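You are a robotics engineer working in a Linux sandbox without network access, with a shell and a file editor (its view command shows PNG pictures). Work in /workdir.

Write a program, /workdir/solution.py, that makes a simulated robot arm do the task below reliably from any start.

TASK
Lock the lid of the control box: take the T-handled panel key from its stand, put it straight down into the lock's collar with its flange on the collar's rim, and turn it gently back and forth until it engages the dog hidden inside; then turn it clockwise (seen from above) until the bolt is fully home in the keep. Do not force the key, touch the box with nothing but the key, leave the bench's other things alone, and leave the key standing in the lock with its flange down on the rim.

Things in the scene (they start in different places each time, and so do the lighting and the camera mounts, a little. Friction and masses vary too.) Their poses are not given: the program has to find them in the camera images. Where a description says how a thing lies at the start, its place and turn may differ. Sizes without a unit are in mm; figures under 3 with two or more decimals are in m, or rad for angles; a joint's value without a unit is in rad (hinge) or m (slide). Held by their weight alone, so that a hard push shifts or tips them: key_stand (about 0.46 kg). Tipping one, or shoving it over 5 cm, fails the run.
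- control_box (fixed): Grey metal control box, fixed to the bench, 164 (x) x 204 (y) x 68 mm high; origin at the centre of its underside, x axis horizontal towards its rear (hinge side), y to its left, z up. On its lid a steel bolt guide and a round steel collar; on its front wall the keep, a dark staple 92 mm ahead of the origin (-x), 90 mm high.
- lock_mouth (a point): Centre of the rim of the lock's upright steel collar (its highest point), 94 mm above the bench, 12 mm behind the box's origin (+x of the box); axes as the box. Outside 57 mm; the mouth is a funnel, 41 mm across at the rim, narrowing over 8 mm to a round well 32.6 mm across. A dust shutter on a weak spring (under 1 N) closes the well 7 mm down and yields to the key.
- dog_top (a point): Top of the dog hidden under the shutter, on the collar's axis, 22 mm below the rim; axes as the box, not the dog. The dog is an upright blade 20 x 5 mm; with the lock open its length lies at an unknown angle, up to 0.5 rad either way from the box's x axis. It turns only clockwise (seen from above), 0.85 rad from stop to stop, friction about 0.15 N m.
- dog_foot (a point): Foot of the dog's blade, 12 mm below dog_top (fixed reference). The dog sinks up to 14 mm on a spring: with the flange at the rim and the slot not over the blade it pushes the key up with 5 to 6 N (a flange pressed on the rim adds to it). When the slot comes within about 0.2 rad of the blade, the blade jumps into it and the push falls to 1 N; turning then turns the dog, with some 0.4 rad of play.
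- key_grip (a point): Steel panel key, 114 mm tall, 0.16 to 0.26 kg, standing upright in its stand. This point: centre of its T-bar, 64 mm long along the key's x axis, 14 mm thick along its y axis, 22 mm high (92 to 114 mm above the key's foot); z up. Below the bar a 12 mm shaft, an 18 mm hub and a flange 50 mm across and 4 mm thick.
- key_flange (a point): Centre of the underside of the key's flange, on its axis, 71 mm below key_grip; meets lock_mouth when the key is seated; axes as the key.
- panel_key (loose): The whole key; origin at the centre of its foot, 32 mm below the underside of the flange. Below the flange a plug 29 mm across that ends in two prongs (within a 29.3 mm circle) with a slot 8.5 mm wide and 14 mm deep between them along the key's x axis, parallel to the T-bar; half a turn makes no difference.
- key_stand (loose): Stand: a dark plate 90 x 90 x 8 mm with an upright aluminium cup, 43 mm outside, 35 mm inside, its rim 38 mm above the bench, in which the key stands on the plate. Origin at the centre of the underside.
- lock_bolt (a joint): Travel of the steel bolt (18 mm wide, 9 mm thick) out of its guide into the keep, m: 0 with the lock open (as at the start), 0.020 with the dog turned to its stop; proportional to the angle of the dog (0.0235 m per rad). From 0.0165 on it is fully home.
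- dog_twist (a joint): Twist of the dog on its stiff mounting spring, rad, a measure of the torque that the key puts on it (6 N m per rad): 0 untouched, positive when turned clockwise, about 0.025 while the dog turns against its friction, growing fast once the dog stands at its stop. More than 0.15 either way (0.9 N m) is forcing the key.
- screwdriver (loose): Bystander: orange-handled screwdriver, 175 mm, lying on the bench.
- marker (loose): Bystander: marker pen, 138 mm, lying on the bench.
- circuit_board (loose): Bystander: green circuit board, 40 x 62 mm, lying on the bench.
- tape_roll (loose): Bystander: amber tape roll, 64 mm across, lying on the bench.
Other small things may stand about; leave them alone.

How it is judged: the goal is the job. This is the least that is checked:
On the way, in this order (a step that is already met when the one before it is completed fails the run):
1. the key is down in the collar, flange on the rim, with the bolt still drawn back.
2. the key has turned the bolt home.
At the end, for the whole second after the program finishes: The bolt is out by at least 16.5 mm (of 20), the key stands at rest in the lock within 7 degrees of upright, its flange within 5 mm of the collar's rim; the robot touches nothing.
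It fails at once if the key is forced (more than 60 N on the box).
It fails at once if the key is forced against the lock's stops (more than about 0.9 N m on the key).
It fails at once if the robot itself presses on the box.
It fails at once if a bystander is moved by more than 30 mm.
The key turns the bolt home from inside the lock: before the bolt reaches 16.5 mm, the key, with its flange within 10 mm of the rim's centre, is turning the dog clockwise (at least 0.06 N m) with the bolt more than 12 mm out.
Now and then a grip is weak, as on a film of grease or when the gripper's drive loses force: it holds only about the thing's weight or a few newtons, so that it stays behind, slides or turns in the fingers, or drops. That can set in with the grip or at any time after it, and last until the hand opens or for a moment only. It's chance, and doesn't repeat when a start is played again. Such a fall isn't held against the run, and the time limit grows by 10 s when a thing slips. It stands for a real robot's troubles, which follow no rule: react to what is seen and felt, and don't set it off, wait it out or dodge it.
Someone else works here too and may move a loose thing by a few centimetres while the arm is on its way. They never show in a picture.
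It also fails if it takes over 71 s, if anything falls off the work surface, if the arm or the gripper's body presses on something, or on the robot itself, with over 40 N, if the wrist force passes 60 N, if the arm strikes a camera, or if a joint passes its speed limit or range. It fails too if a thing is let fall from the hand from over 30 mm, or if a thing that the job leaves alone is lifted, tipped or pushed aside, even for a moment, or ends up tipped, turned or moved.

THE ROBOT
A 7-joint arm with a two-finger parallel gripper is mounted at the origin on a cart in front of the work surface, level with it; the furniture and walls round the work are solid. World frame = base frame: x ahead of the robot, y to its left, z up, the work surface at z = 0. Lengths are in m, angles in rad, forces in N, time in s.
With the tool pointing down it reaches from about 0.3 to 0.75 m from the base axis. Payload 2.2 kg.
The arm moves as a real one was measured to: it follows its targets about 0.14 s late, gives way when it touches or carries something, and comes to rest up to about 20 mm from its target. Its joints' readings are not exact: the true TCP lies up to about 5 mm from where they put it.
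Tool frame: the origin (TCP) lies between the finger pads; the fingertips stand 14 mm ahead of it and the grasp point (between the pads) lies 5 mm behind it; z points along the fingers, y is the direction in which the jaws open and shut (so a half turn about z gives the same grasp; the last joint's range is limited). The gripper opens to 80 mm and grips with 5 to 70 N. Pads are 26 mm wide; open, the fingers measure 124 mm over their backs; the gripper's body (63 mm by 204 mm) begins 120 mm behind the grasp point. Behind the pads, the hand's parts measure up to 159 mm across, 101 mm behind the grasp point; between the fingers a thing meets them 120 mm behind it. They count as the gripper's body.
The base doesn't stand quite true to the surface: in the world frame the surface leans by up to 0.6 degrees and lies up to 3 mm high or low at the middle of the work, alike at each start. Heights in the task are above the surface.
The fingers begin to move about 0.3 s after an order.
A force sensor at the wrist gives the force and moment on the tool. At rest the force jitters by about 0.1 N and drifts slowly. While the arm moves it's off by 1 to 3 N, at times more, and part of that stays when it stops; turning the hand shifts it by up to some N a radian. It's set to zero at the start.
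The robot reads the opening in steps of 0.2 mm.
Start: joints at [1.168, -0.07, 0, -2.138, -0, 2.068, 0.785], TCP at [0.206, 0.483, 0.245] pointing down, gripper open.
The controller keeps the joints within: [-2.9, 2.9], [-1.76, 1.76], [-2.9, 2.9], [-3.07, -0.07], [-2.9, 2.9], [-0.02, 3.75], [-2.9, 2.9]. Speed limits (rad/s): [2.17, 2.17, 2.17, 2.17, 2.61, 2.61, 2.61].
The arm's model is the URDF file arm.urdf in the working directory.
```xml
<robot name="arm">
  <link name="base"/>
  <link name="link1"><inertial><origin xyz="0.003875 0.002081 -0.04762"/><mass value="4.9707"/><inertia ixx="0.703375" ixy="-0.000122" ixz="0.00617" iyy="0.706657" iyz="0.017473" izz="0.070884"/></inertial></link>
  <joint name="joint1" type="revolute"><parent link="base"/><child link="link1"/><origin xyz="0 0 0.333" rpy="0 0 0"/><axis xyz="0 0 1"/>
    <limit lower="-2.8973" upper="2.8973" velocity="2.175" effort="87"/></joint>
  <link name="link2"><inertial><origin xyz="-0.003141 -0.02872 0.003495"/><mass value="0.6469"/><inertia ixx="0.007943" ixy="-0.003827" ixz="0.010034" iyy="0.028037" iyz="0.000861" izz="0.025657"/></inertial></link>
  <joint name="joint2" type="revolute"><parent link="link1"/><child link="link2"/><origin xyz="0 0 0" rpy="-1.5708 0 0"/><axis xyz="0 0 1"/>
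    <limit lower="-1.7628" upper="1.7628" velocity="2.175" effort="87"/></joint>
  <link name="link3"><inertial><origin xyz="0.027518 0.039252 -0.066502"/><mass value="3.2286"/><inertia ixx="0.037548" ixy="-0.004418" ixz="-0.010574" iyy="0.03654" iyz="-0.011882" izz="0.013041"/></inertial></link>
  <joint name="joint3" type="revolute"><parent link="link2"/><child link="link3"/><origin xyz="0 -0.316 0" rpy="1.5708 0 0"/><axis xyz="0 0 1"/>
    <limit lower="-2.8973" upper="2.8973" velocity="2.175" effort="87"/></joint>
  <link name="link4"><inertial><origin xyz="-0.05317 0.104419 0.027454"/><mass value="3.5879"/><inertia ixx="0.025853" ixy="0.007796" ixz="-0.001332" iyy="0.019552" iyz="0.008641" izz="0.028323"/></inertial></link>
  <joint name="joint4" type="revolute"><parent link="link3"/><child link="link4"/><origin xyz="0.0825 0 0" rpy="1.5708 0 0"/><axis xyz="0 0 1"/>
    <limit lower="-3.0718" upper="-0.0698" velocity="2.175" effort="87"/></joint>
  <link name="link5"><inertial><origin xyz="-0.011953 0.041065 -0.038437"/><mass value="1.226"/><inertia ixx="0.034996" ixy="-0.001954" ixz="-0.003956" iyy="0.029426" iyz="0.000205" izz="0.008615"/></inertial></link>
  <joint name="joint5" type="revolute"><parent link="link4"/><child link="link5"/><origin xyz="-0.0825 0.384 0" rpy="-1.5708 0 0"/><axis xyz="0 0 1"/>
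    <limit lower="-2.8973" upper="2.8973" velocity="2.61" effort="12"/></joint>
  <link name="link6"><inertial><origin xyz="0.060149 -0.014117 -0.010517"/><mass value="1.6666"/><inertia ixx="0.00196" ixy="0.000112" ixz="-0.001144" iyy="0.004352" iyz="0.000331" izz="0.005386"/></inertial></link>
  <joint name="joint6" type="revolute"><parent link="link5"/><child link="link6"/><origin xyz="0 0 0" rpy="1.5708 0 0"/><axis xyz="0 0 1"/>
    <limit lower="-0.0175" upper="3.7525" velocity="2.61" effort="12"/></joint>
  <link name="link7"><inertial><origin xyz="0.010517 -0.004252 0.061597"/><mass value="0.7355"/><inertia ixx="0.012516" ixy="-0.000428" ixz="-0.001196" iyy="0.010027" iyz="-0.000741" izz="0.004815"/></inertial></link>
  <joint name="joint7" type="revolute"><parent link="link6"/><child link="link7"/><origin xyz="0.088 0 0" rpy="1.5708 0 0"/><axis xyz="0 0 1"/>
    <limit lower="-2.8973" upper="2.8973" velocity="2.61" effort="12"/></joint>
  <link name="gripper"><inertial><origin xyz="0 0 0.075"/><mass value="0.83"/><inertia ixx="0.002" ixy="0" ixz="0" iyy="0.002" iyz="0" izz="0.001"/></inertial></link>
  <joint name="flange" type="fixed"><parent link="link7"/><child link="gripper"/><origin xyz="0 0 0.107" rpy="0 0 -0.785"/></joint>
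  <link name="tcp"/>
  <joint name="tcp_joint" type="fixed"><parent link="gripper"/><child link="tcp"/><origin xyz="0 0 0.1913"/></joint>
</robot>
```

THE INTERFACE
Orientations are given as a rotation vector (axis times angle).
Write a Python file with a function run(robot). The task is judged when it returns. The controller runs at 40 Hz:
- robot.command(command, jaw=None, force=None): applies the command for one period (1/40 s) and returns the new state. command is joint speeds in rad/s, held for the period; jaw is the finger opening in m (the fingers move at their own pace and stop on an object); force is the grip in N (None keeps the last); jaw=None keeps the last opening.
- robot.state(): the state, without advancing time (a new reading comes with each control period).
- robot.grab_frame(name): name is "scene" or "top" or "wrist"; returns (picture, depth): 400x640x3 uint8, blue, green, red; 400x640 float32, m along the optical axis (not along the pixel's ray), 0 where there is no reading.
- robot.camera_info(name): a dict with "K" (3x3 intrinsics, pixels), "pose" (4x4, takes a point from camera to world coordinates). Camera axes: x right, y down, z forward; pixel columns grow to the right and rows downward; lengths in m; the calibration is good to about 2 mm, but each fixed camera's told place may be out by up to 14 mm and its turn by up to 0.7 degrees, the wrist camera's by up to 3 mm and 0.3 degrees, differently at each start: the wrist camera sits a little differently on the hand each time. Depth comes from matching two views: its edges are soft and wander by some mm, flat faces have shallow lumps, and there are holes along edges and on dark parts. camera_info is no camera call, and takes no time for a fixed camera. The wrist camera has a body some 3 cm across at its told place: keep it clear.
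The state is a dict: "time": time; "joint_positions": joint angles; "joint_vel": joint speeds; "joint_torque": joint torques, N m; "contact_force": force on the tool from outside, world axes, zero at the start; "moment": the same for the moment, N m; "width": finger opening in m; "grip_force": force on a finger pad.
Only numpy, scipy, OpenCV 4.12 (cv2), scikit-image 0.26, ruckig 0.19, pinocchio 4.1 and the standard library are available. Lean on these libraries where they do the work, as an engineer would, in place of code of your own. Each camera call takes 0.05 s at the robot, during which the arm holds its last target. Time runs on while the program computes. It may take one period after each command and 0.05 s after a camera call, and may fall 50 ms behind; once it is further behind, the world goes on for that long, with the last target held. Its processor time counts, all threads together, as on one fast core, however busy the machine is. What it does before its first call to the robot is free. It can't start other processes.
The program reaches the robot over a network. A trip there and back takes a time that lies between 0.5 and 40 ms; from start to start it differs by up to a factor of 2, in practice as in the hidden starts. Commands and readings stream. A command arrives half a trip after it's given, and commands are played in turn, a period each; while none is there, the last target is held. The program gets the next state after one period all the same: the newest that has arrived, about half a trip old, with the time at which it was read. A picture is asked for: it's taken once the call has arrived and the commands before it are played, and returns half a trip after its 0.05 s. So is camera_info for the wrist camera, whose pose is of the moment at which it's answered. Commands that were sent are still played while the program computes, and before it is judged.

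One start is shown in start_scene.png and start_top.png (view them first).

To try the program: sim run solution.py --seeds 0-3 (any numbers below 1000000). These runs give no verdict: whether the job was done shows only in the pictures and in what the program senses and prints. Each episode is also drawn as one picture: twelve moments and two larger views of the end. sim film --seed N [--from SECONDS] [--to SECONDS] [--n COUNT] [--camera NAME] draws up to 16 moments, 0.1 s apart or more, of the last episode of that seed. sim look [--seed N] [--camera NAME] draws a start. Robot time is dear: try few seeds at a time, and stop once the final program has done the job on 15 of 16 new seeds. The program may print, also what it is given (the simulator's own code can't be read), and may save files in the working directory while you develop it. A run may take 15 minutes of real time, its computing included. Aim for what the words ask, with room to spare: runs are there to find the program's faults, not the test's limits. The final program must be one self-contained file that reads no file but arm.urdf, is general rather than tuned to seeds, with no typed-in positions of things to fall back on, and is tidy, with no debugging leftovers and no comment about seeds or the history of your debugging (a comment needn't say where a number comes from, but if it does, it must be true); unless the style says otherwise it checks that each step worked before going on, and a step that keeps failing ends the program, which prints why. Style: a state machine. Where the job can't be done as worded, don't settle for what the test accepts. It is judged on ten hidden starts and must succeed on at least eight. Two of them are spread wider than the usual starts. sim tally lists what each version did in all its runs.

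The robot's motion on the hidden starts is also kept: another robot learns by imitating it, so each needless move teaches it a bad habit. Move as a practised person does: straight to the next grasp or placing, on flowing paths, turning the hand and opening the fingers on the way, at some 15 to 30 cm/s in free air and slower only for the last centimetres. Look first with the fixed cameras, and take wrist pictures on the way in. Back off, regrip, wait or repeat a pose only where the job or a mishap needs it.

View /workdir/start_scene.png

View /workdir/start_top.png

```bash
cd /workdir; ls -la; sim --help; sim run --help; sim look --help; sim film --help; nproc; python3 -V
```

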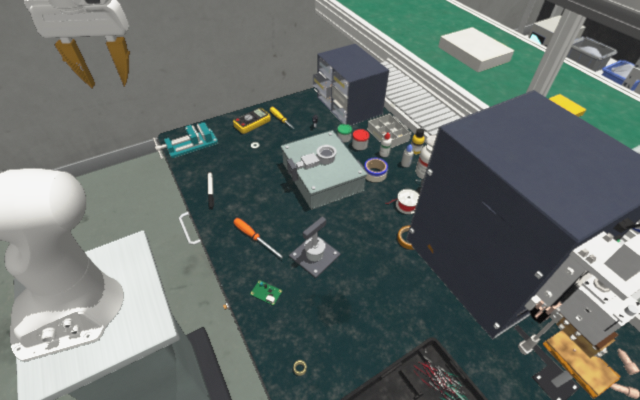

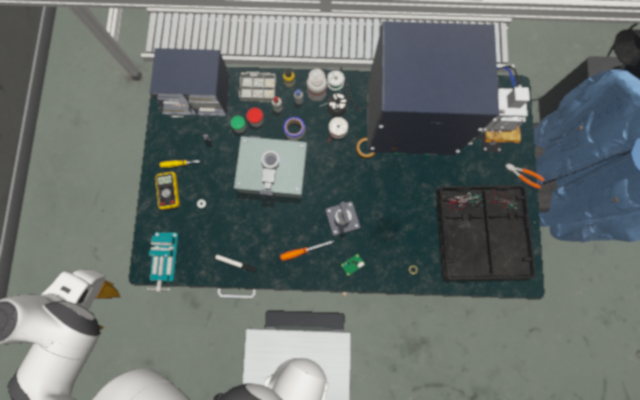

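```text
total 644
drwxr-xr-x  3 agent agent   4096 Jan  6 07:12 .
drwxr-xr-x 23 root  root    4096 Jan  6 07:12 ..
-rw-r--r--  1 agent agent   3568 Jan  1  1970 arm.urdf
drwxr-xr-x  2 agent agent   4096 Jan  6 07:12 pics
-rw-r--r--  1 agent agent 347858 Jan  1  1970 start_scene.png
-rw-r--r--  1 agent agent 290973 Jan  1  1970 start_top.png
usage: sim [-h] {run,look,film,tally} ...

positional arguments:
  {run,look,film,tally}

options:
  -h, --help            show this help message and exit
usage: sim run [-h] [--seeds SEEDS] [--film] program

positional arguments:
  program

options:
  -h, --help     show this help message and exit
  --seeds SEEDS
  --film
usage: sim look [-h] [--seed SEED] [--camera CAMERA]

options:
  -h, --help       show this help message and exit
  --seed SEED
  --camera CAMERA
usage: sim film [-h] [--seed SEED] [--from START] [--to STOP] [--n N]
                [--camera CAMERA]

options:
  -h, --help       show this help message and exit
  --seed SEED
  --from START
  --to STOP
  --n N
  --camera CAMERA
4
Python 3.13.15
```

```bash
cd /workdir; mkdir -p data; cat > cap.py <<'E'
import numpy as np, pickle, time, os
def run(robot):
    d={}
    s=robot.state(); print(s)
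    for n in ("scene","top","wrist"):
        d[n]=(*robot.grab_frame(n), robot.camera_info(n))
        print(n,d[n][2])
    d['s']=s
    i=0
    while os.path.exists(f'data/start{i}.pkl'): i+=1
    pickle.dump(d,open(f'data/start{i}.pkl','wb'))
    print('saved',i)
E
time sim run cap.py --seeds 0; ls pics data; sim look --seed 1; sim look --seed 2 --camera top; sim tally
```

```text
seed 0: ran (1.46 s)
  peaks (forces smoothed over 0.04 s; joint_speed as a share of its limit): {'wrist_N': 0.02, 'joint_speed': 0.0}
  printed:
    {'time': 0.0, 'joint_positions': array([ 1.16799857e+00, -7.02181418e-02, -1.00177605e-05, -2.13911604e+00,
           -2.75254306e-07,  2.06779296e+00,  7.85002629e-01]), 'joint_vel': array([-3.73574545e-03, -1.16311895e-03, -2.88367017e-03,  1.73416575e-05,
            1.95141246e-03,  5.89790052e-03,  6.58646169e-04]), 'joint_torque': array([ 7.15180380e-02, -2.77959041e+01,  2.69987555e-02,  2.28401522e+01,
            5.59686184e-01,  2.45162206e+00, -6.26731430e-02]), 'contact_force': array([0., 0., 0.]), 'moment': array([-0.00165816, -0.00107256, -0.00249413]), 'grip_force': 0.0, 'width': 0.080472}
    scene {'K': array([[384.88522324,   0.        , 318.77597771],
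           [  0.        , 384.88522324, 201.24284707],
           [  0.        ,   0.        ,   1.        ]]), 'pose': array([[ 0.89295939, -0.35487284,  0.27692743,  0.26954057],
           [-0.44946348, -0.66927758,  0.59165032, -0.60226802],
           [-0.02461931, -0.65278847, -0.75714008,  0.78405226],
           [ 0.        ,  0.        ,  0.        ,  1.        ]])}
    top {'K': array([[438.66963108,   0.        , 316.70633134],
           [  0.        , 438.66963108, 194.42037965],
           [  0.        ,   0.        ,   1.        ]]), 'pose': array([[-0.00309774, -0.98417082,  0.17719536,  0.32134347],
           [-0.99997824,  0.00201664, -0.00628096, -0.02537574],
           [ 0.00582419, -0.17721096, -0.98415566,  1.3858834 ],
           [ 0.        ,  0.        ,  0.        ,  1.        ]])}
    wrist {'K': array([[372.36491623,   0.        , 313.34753224],
           [  0.        , 372.36491623, 203.13281775],
           [  0.        ,   0.        ,   1.        ]]), 'pose': array([[ 9.19691630e-01, -3.81271167e-01, -9.38062052e-02,
             2.33923381e-01],
           [-3.92641060e-01, -8.93393533e-01, -2.18359780e-01,
             5.45473013e-01],
           [-5.51569174e-04,  2.37655829e-01, -9.71349269e-01,
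             4.15708353e-01],
           [ 0.00000000e+00,  0.00000000e+00,  0.00000000e+00,
             1.00000000e+00]])}
    saved 0
1 run
data:
start0.pkl

pics:
picture: /workdir/pics/look_1.png
picture: /workdir/pics/look_2.png
version 1, cap.py: 1 runs, on seeds 0; peak wrist force 0 N, highest fall 0 mm, largest shift of a thing to be left alone 0 mm
The program as it stands hasn't run.

real	0m6.353s
user	0m0.025s
sys	0m0.004s
```

```bash
cd /workdir; sim run cap.py --seeds 1-11 | grep -E "seed|saved"; ls pics data; cat > mont.py <<'E'
import pickle,cv2,numpy as np
for n in ('top','scene'):
    ims=[pickle.load(open(f'data/start{i}.pkl','rb'))[n][0] for i in range(12)]
    cv2.imwrite(f'pics/m_{n}.png',np.vstack([np.hstack(ims[i:i+3]) for i in range(0,12,3)]))
E
python3 mont.py
```

View /workdir/pics/m_top.png

View /workdir/pics/m_scene.png

```text
seed 1: ran (1.46 s)
    saved 1
seed 2: ran (1.46 s)
    saved 2
seed 3: ran (1.46 s)
    saved 3
seed 4: ran (1.46 s)
    saved 4
seed 5: ran (1.46 s)
    saved 6
seed 6: ran (1.46 s)
    saved 5
seed 7: ran (1.46 s)
    saved 7
seed 8: ran (1.46 s)
    saved 8
seed 9: ran (1.46 s)
    saved 10
seed 10: ran (1.46 s)
    saved 9
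seed 11: ran (1.46 s)
    saved 11
data:
start0.pkl
start1.pkl
start10.pkl
start11.pkl
start2.pkl
start3.pkl
start4.pkl
start5.pkl
start6.pkl
start7.pkl
start8.pkl
start9.pkl

pics:
look_1.png
look_2.png
```

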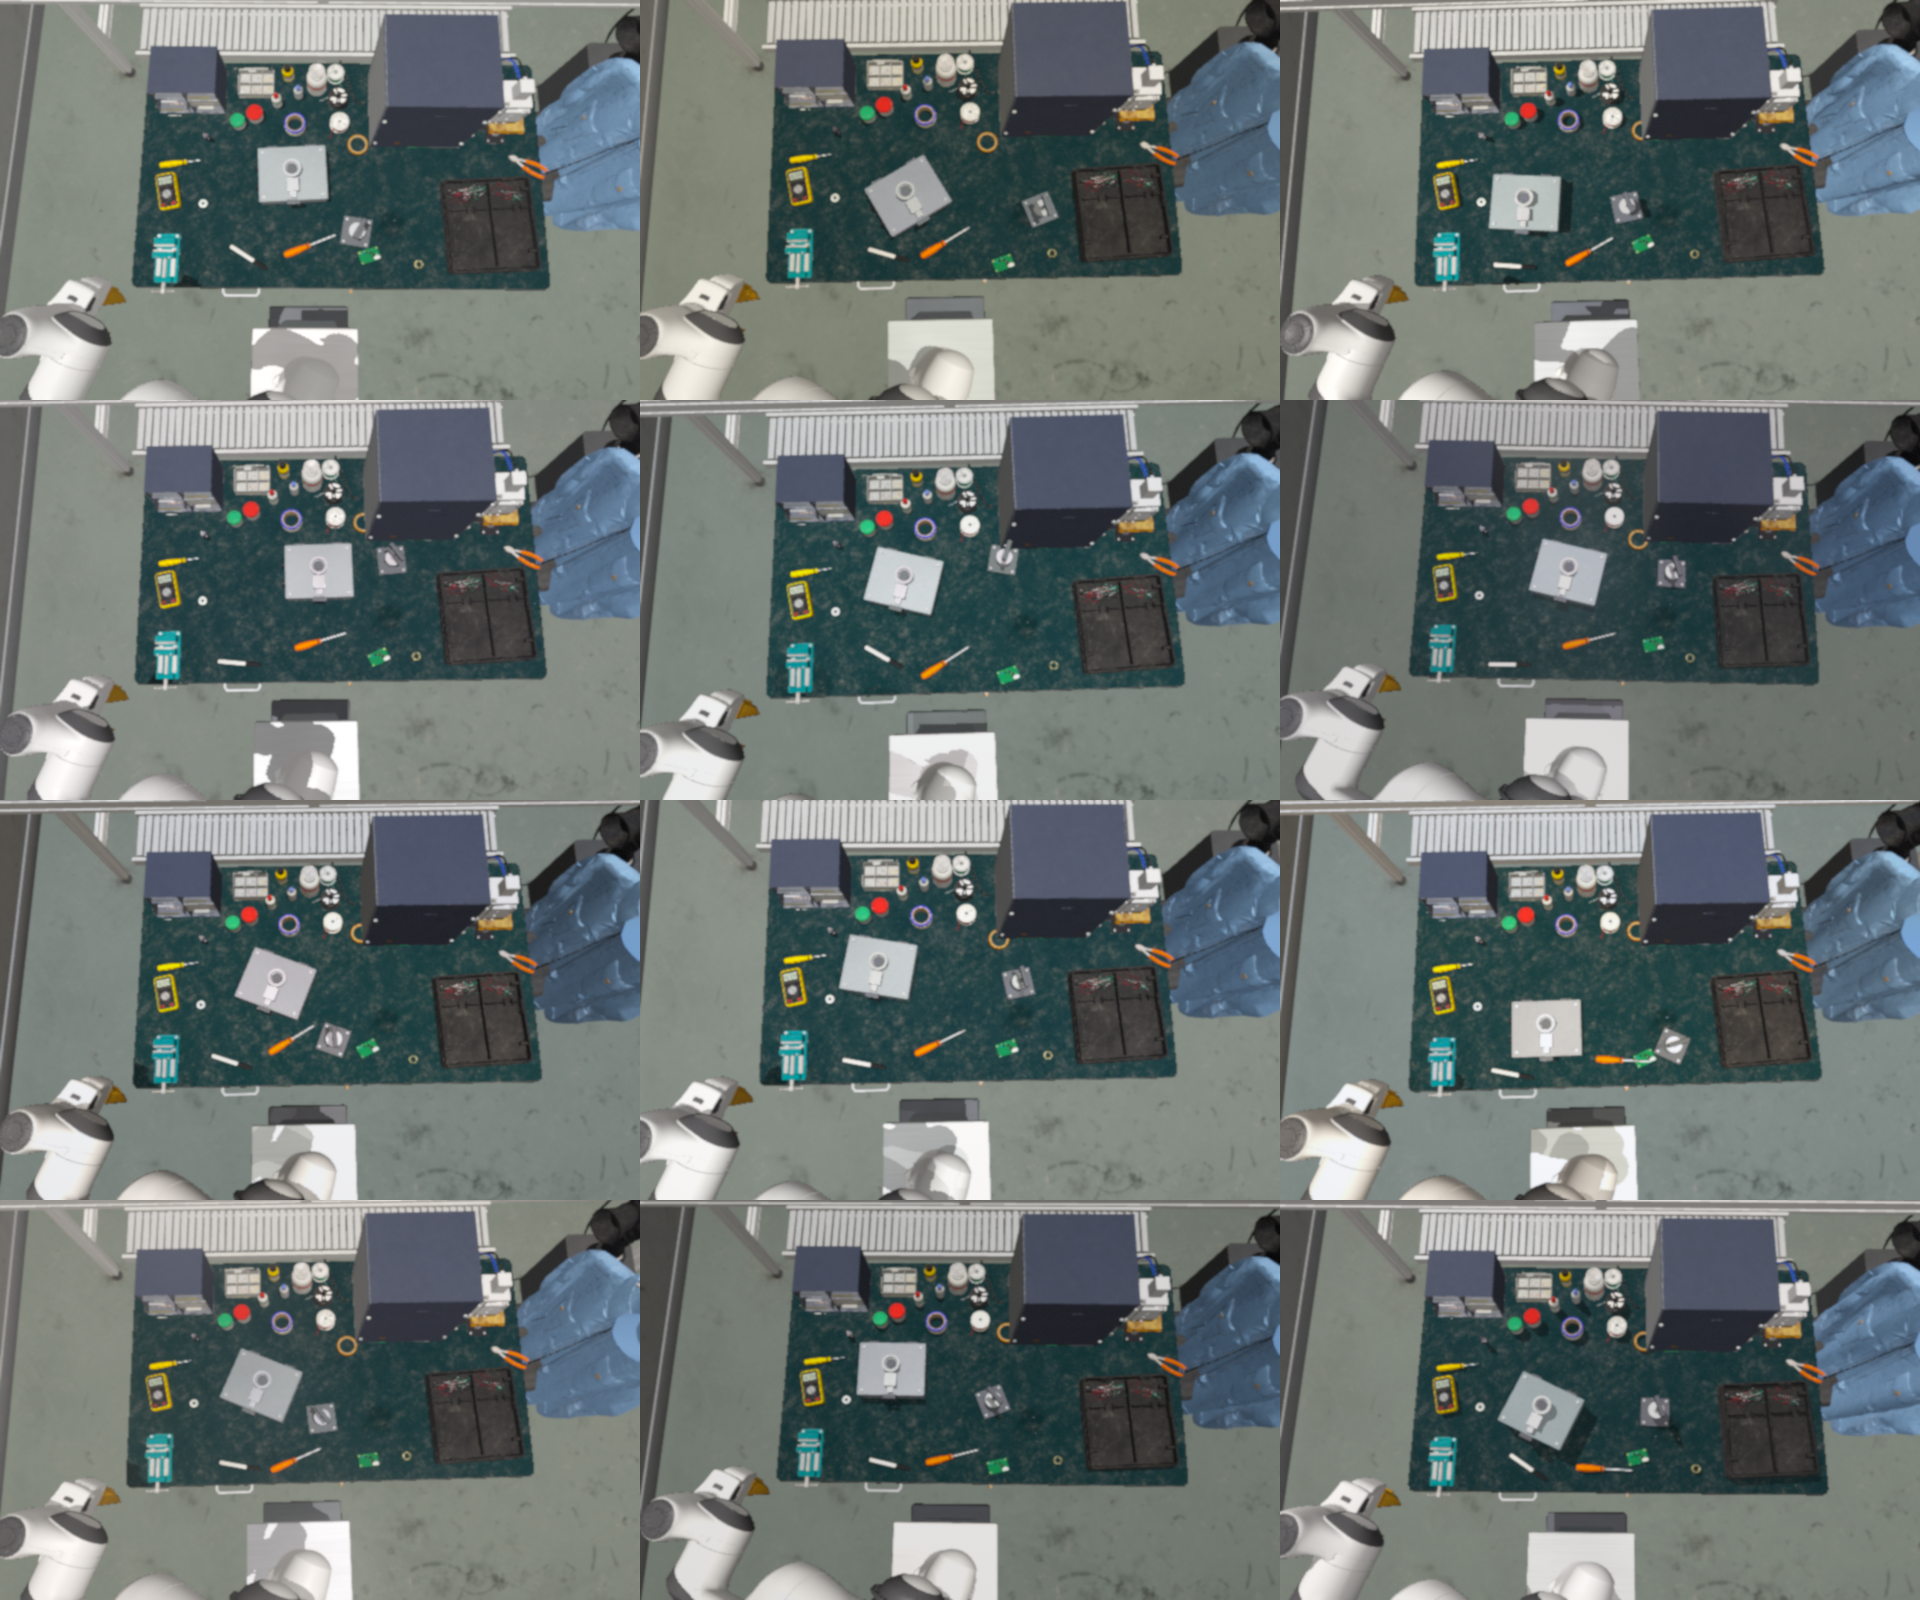

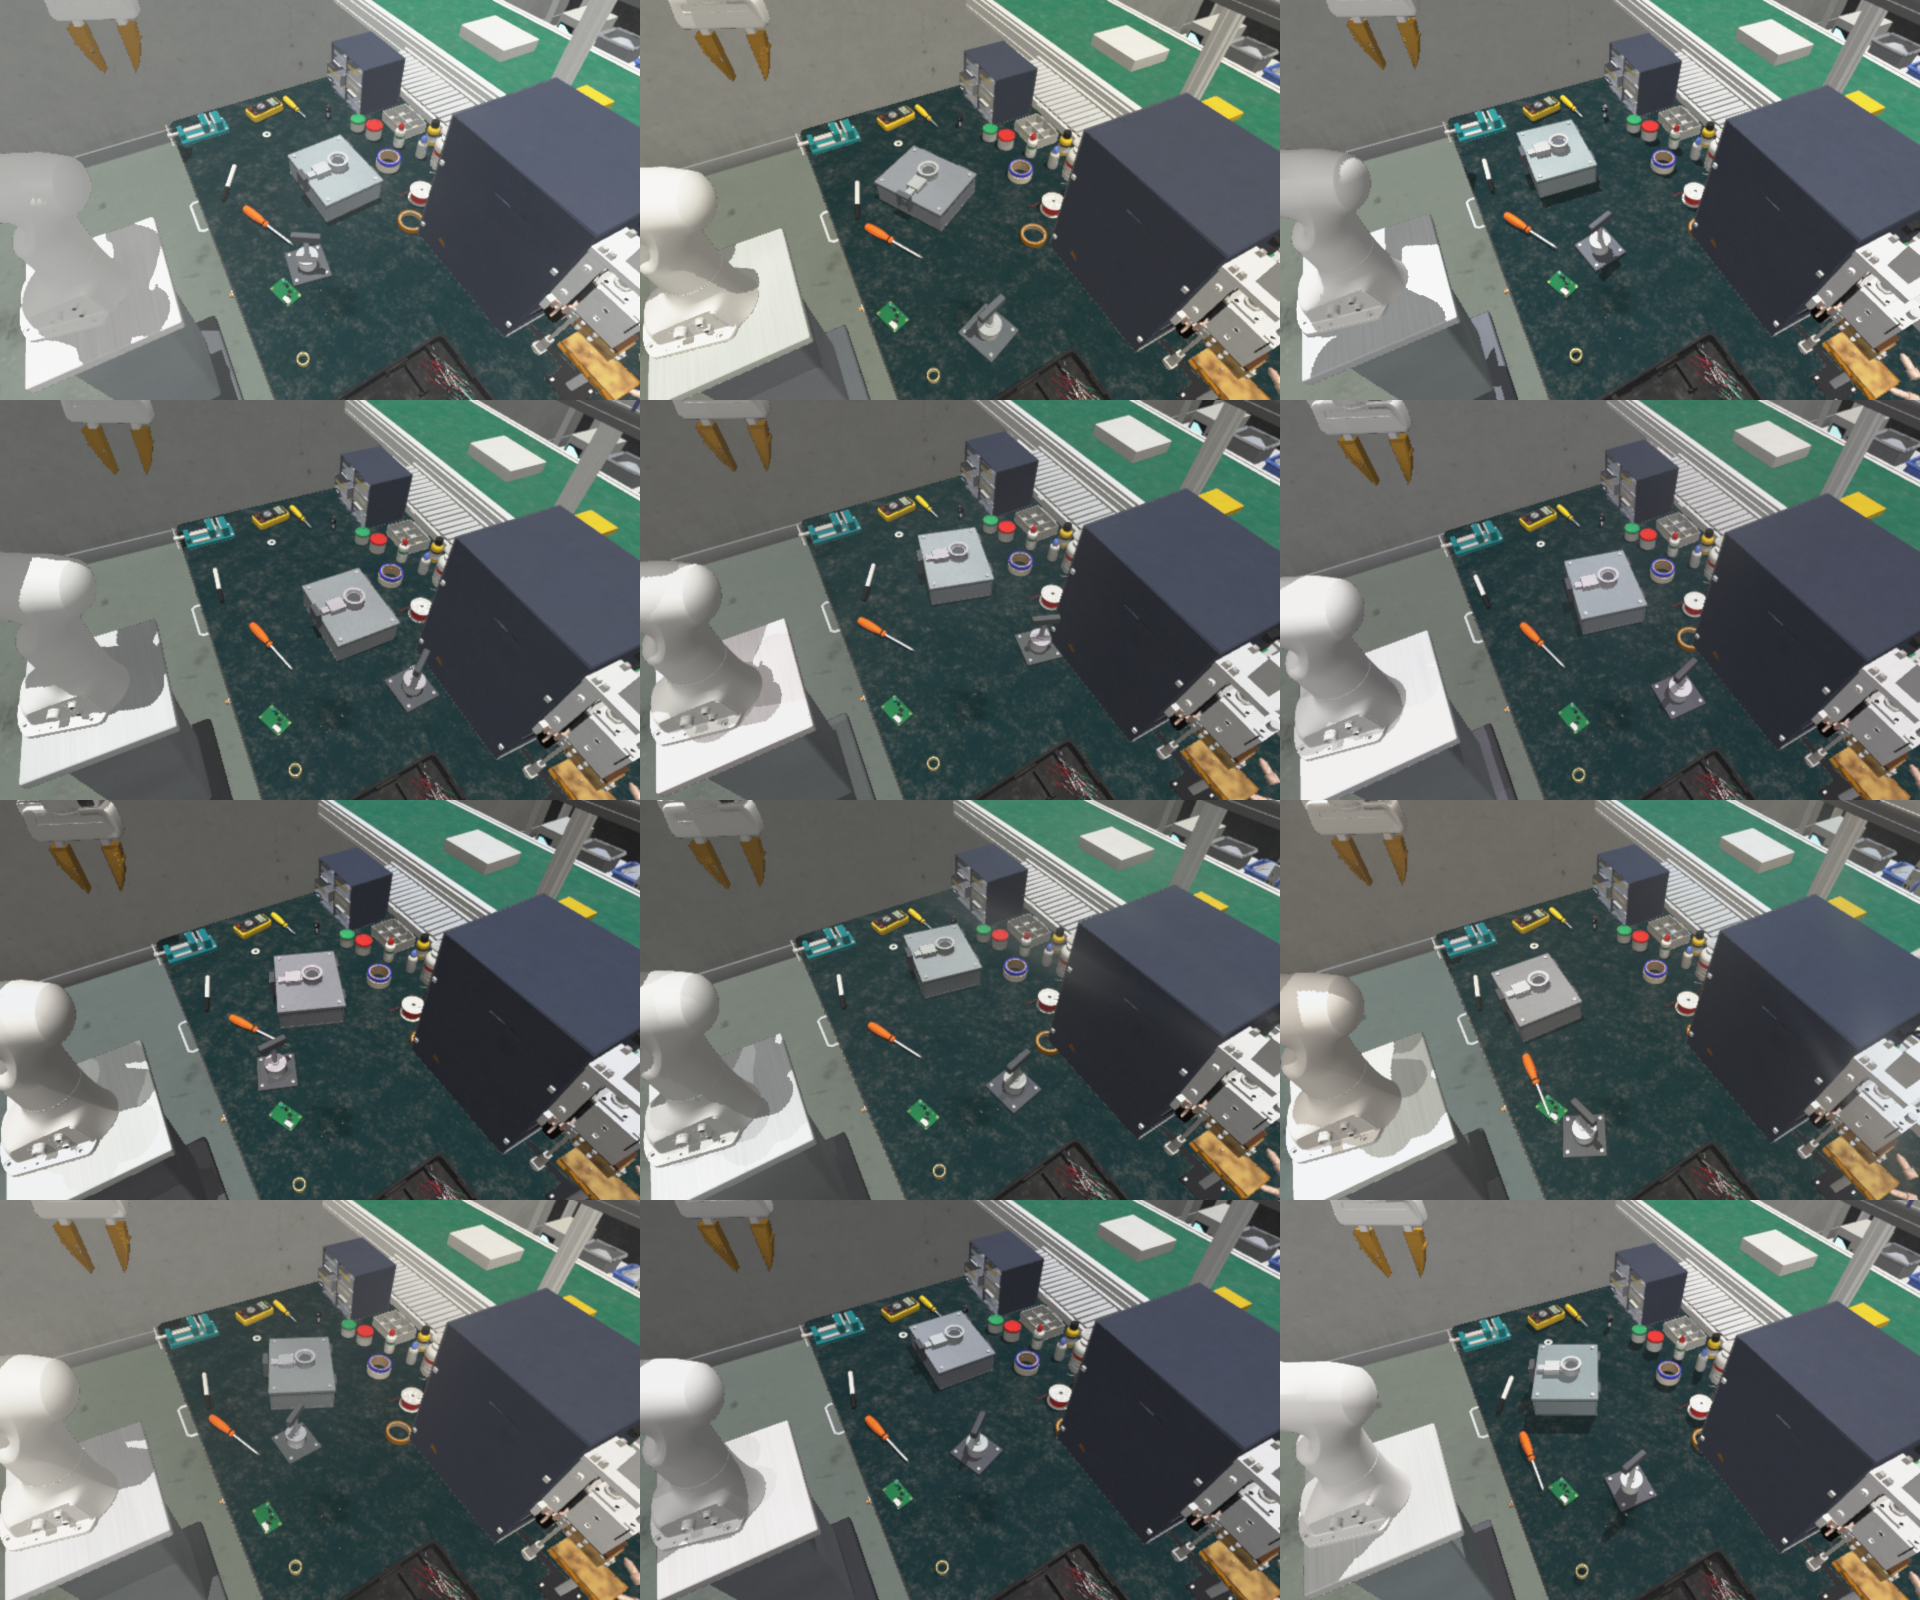

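```bash
cd /workdir; cat > hm.py <<'E'
import pickle,cv2,numpy as np
def cloud(fr):
    im,d,info=fr;K=info['K'];T=info['pose']
    v,u=np.mgrid[:400,:640]
    P=np.stack([(u-K[0,2])/K[0,0]*d,(v-K[1,2])/K[1,1]*d,d],-1)@T[:3,:3].T+T[:3,3]
    return P,d>0
def hmap(fr,res=.002):
    P,ok=cloud(fr);P=P[ok]
    H=np.full((400,500),-1.)
    r=((1.0-P[:,0])/res).astype(int);c=((.5-P[:,1])/res).astype(int)
    m=(r>=0)&(r<400)&(c>=0)&(c<500)
    np.maximum.at(H,(r[m],c[m]),P[m,2])
    return H
def col(H,lo=-.01,hi=.14):
    o=cv2.applyColorMap((np.clip((H-lo)/(hi-lo),0,1)*255).astype(np.uint8),cv2.COLORMAP_TURBO);o[H<-.5]=0;return o
if __name__=='__main__':
    rows=[]
    for i in (0,3,4):
        d=pickle.load(open(f'data/start{i}.pkl','rb'))
        r=[]
        for n in('top','scene'):
            P,ok=cloud(d[n]);z=np.where(ok,P[...,2],-1);r.append(col(z))
        r.append(col(hmap(d['scene'])))
        rows.append(np.hstack(r))
        P,ok=cloud(d['top']);m=ok&(P[...,2]>.2)&(P[...,0]>.5)&(P[...,0]<1.0)&(abs(P[...,1]+.25)<.25);print(np.percentile(P[m],[1,50,99],axis=0))
    cv2.imwrite('pics/h.png',np.vstack(rows))
    cv2.imwrite('pics/w.png',d['wrist'][0])
E
python3 hm.py
```

View /workdir/pics/h.png

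View /workdir/pics/w.png

```text
[[ 0.72116009 -0.49054     0.20808703]
 [ 0.81743324 -0.33888727  0.36214373]
 [ 0.97200156 -0.20099687  0.36844798]]
[[ 0.71757171 -0.49466957  0.2097367 ]
 [ 0.81648549 -0.34763085  0.3629059 ]
 [ 0.97093114 -0.20606878  0.36944576]]
[[ 0.70285583 -0.48905981  0.2091882 ]
 [ 0.80187945 -0.33658234  0.3469628 ]
 [ 0.95634409 -0.19822167  0.35344781]]
```

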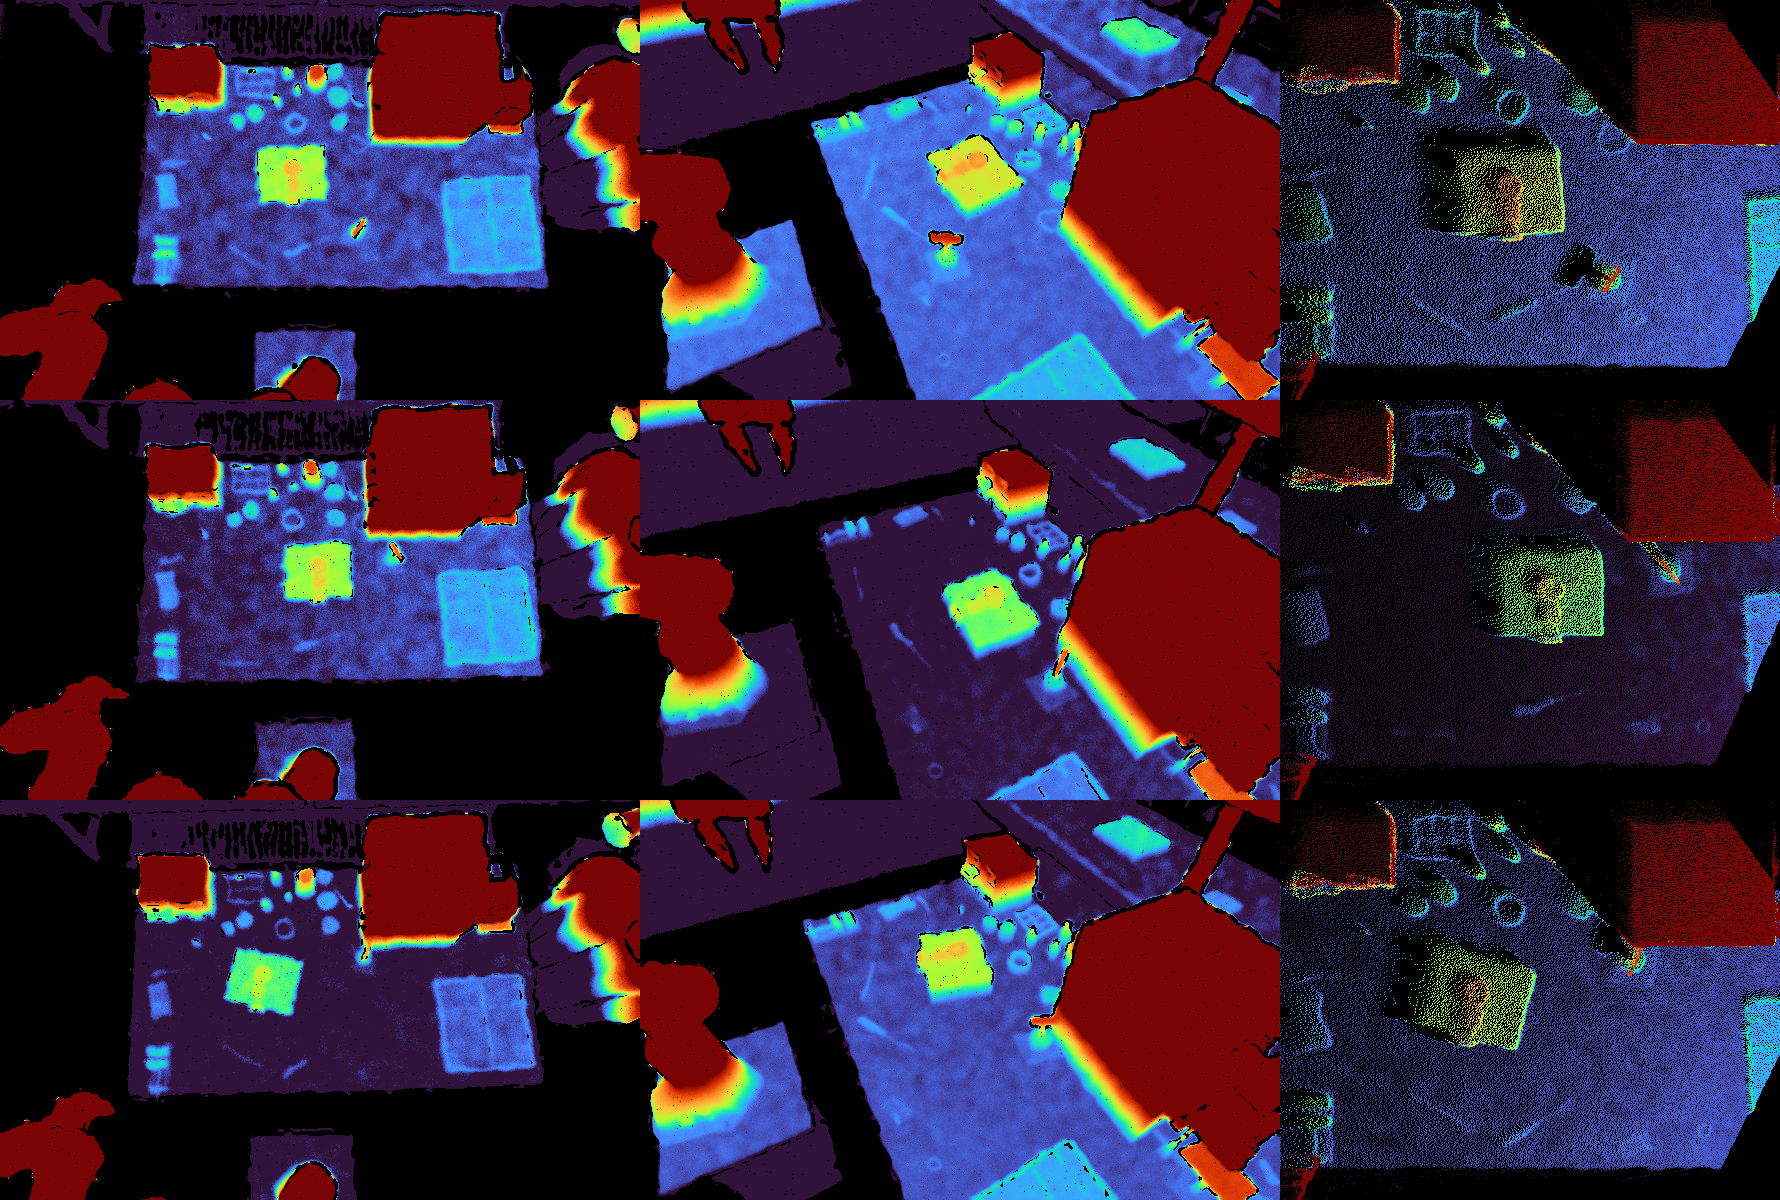

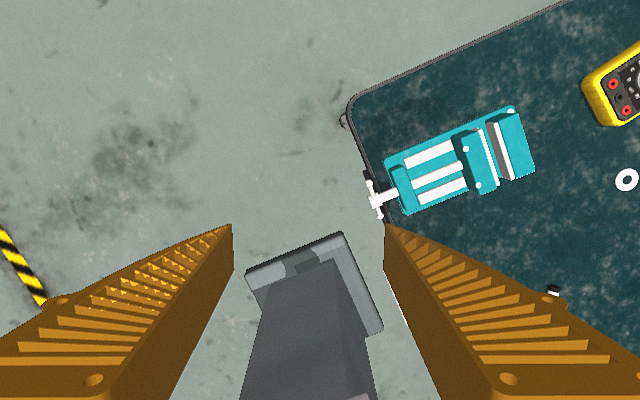

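```bash
cd /workdir; cat > coarse.py <<'E'
import pickle,cv2,numpy as np
from scipy import ndimage
from hm import cloud
def level(P):
    r=np.hypot(P[:,0],P[:,1]);Q=P[(r>.3)&(r<.8)&(P[:,0]>.3)&(abs(P[:,2])<.04)][::7]
    A=np.c_[Q[:,:2],np.ones(len(Q))];c=np.array([0,0,np.median(Q[:,2])])
    for tol in(.012,.006,.004,.003):
        m=abs(A@c-Q[:,2])<tol;c=np.linalg.lstsq(A[m],Q[m,2],rcond=None)[0]
    P=P.copy();P[:,2]-=P[:,:2]@c[:2]+c[2];return P,c
def clusters(P,res=.006):
    ij=np.floor(P[:,:2]/res).astype(int);ij-=ij.min(0);G=np.zeros(ij.max(0)+1,bool);G[ij[:,0],ij[:,1]]=1
    L,n=ndimage.label(G,np.ones((3,3)));l=L[ij[:,0],ij[:,1]]
    return [P[l==i] for i in range(1,n+1)]
if __name__=='__main__':
  for i in range(12):
    d=pickle.load(open(f'data/start{i}.pkl','rb'))
    for n in('top','scene'):
        P,ok=cloud(d[n]);P,c=level(P[ok]);r=np.hypot(P[:,0],P[:,1]);W=P[(r>.25)&(r<.85)&(P[:,0]>.2)]
        s=f'{i} {n:5s} {c.round(3)}'
        for C in clusters(W[abs(W[:,2]-.068)<.01]):
            (x,y),(a,b),t=cv2.minAreaRect(C[:,:2].astype('f4'))
            if min(a,b)>.14 and max(a,b)<.25 and len(C)>1000:s+=f' box {x:.3f} {y:.3f} {a:.3f} {b:.3f} {t:.0f} n{len(C)}'
        for C in clusters(W[(W[:,2]>.1)&(W[:,2]<.16)]):
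            if len(C)<25:continue
            m=C.mean(0);w,V=np.linalg.eigh(np.cov(C[:,:2].T));
            if w[1]<.03**2:s+=f' | key {m.round(3)} sd {np.sqrt(w).round(4)} yaw {np.arctan(V[1,1]/V[0,1]):.2f} n{len(C)} top {np.percentile(C[:,2],80):.3f}'
        T=P[(P[:,2]>.2)&(P[:,2]<.33)&(P[:,0]>.5)&(P[:,0]<.8)&(abs(P[:,1]+.33)<.1)];s+=f' cab {np.median(T[:,0]):.3f}'
        print(s)
E
python3 coarse.py
```

```text
0 top   [-0.002 -0.004  0.   ] box 0.622 0.044 0.183 0.206 2 n2849 | key [ 0.452 -0.154  0.108] sd [0.0027 0.0149] yaw -0.67 n55 top 0.111 cab 0.725
0 scene [-0.004  0.006  0.011] box 0.613 0.041 0.191 0.220 3 n3109 | key [ 0.441 -0.162  0.114] sd [0.0054 0.0172] yaw -0.60 n239 top 0.119 cab 0.715
1 top   [-0.004  0.005 -0.008] box 0.514 0.108 0.179 0.205 30 n2934 | key [ 0.477 -0.3    0.11 ] sd [0.0028 0.0164] yaw 0.22 n63 top 0.115 cab 0.712
1 scene [ 0.003  0.002 -0.004] box 0.527 0.088 0.187 0.211 30 n3104 | key [ 0.486 -0.324  0.115] sd [0.0041 0.0186] yaw 0.26 n244 top 0.119 cab 0.723
2 top   [ 0.002 -0.001  0.011] box 0.522 0.180 0.208 0.181 87 n2860 | key [ 0.507 -0.135  0.109] sd [0.003  0.0139] yaw 0.31 n52 top 0.114 cab 0.728
2 scene [ 0.002  0.007 -0.002] box 0.508 0.186 0.179 0.216 0 n2610 | key [ 0.494 -0.132  0.114] sd [0.0045 0.0175] yaw 0.39 n147 top 0.119 cab 0.712
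3 top   [ 0.001 -0.012 -0.004] box 0.610 -0.055 0.190 0.206 2 n2774 | key [ 0.662 -0.296  0.107] sd [0.0026 0.015 ] yaw 0.49 n48 top 0.110 cab 0.723
3 scene [ 0.006 -0.009 -0.015] box 0.611 -0.042 0.196 0.215 3 n3602 | key [ 0.659 -0.278  0.114] sd [0.0027 0.0202] yaw 0.68 n122 top 0.120 cab 0.721
4 top   [-0.002 -0.003 -0.014] box 0.600 0.111 0.206 0.178 77 n2854 | key [ 0.808 -0.202  0.134] sd [0.001  0.0127] yaw 0.01 n29 top 0.151 cab 0.707
4 scene [-0.005 -0.005  0.004] box 0.600 0.112 0.219 0.186 75 n2753 cab 0.712
5 top   [ 0.007 -0.011 -0.006] box 0.601 0.037 0.206 0.181 78 n2746 | key [ 0.613 -0.299  0.109] sd [0.0024 0.0137] yaw 0.26 n43 top 0.115 cab 0.719
5 scene [ 0.007 -0.003  0.002] box 0.601 0.047 0.220 0.186 79 n3183 | key [ 0.62  -0.29   0.113] sd [0.0033 0.0206] yaw 0.32 n141 top 0.118 cab 0.723
6 top   [-0.001 -0.004 -0.009] box 0.584 0.079 0.204 0.183 67 n2787 | key [ 0.408 -0.099  0.104] sd [0.0021 0.016 ] yaw -0.07 n36 top 0.107 cab 0.715
6 scene [-0.003 -0.01  -0.003] box 0.581 0.083 0.221 0.188 67 n3041 | key [ 0.41  -0.102  0.113] sd [0.0048 0.0166] yaw 0.15 n181 top 0.118 cab 0.723
7 top   [ 0.01  -0.003 -0.009] box 0.616 0.168 0.209 0.184 80 n2821 | key [ 0.58  -0.269  0.108] sd [0.0026 0.0143] yaw 0.17 n46 top 0.112 cab 0.722
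7 scene [-0.003  0.    -0.002] box 0.611 0.175 0.223 0.191 78 n2504 | key [ 0.564 -0.265  0.115] sd [0.0039 0.0188] yaw 0.33 n177 top 0.122 cab 0.713
8 top   [-0.001 -0.004  0.002] box 0.447 0.094 0.184 0.210 3 n2994 | key [ 0.391 -0.292  0.106] sd [0.0027 0.0141] yaw -1.54 n35 top 0.109 | key [ 0.805 -0.208  0.131] sd [0.0019 0.0121] yaw 0.21 n34 top 0.148 cab 0.719
8 scene [ 0.009 -0.011 -0.006] box 0.456 0.096 0.182 0.216 1 n3219 | key [ 0.401 -0.296  0.115] sd [0.004  0.0161] yaw -1.39 n201 top 0.121 cab 0.728
9 top   [-0.001  0.005 -0.006] box 0.573 0.114 0.208 0.187 66 n2776 | key [ 0.467 -0.081  0.107] sd [0.0027 0.0138] yaw 0.72 n47 top 0.112 cab 0.717
9 scene [0.005 0.003 0.006] box 0.574 0.113 0.214 0.190 66 n2900 | key [ 0.474 -0.078  0.114] sd [0.0042 0.0176] yaw 0.74 n140 top 0.119 cab 0.720
10 top   [ 0.003 -0.005  0.003] box 0.631 0.180 0.208 0.177 88 n2749 | key [ 0.541 -0.143  0.109] sd [0.0032 0.0119] yaw 0.81 n46 top 0.113 cab 0.730
10 scene [0.005 0.006 0.005] box 0.607 0.182 0.186 0.219 1 n2610 | key [ 0.52  -0.146  0.113] sd [0.0035 0.0183] yaw 0.82 n133 top 0.118 cab 0.709
11 top   [-0.008 -0.004  0.003] box 0.495 0.131 0.205 0.187 65 n3016 | key [ 0.508 -0.224  0.108] sd [0.0029 0.0139] yaw 0.19 n52 top 0.112 cab 0.703
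11 scene [-0.003 -0.007 -0.005] box 0.495 0.126 0.218 0.191 66 n2921 | key [ 0.51  -0.234  0.113] sd [0.0041 0.0171] yaw 0.43 n167 top 0.119 cab 0.709
```

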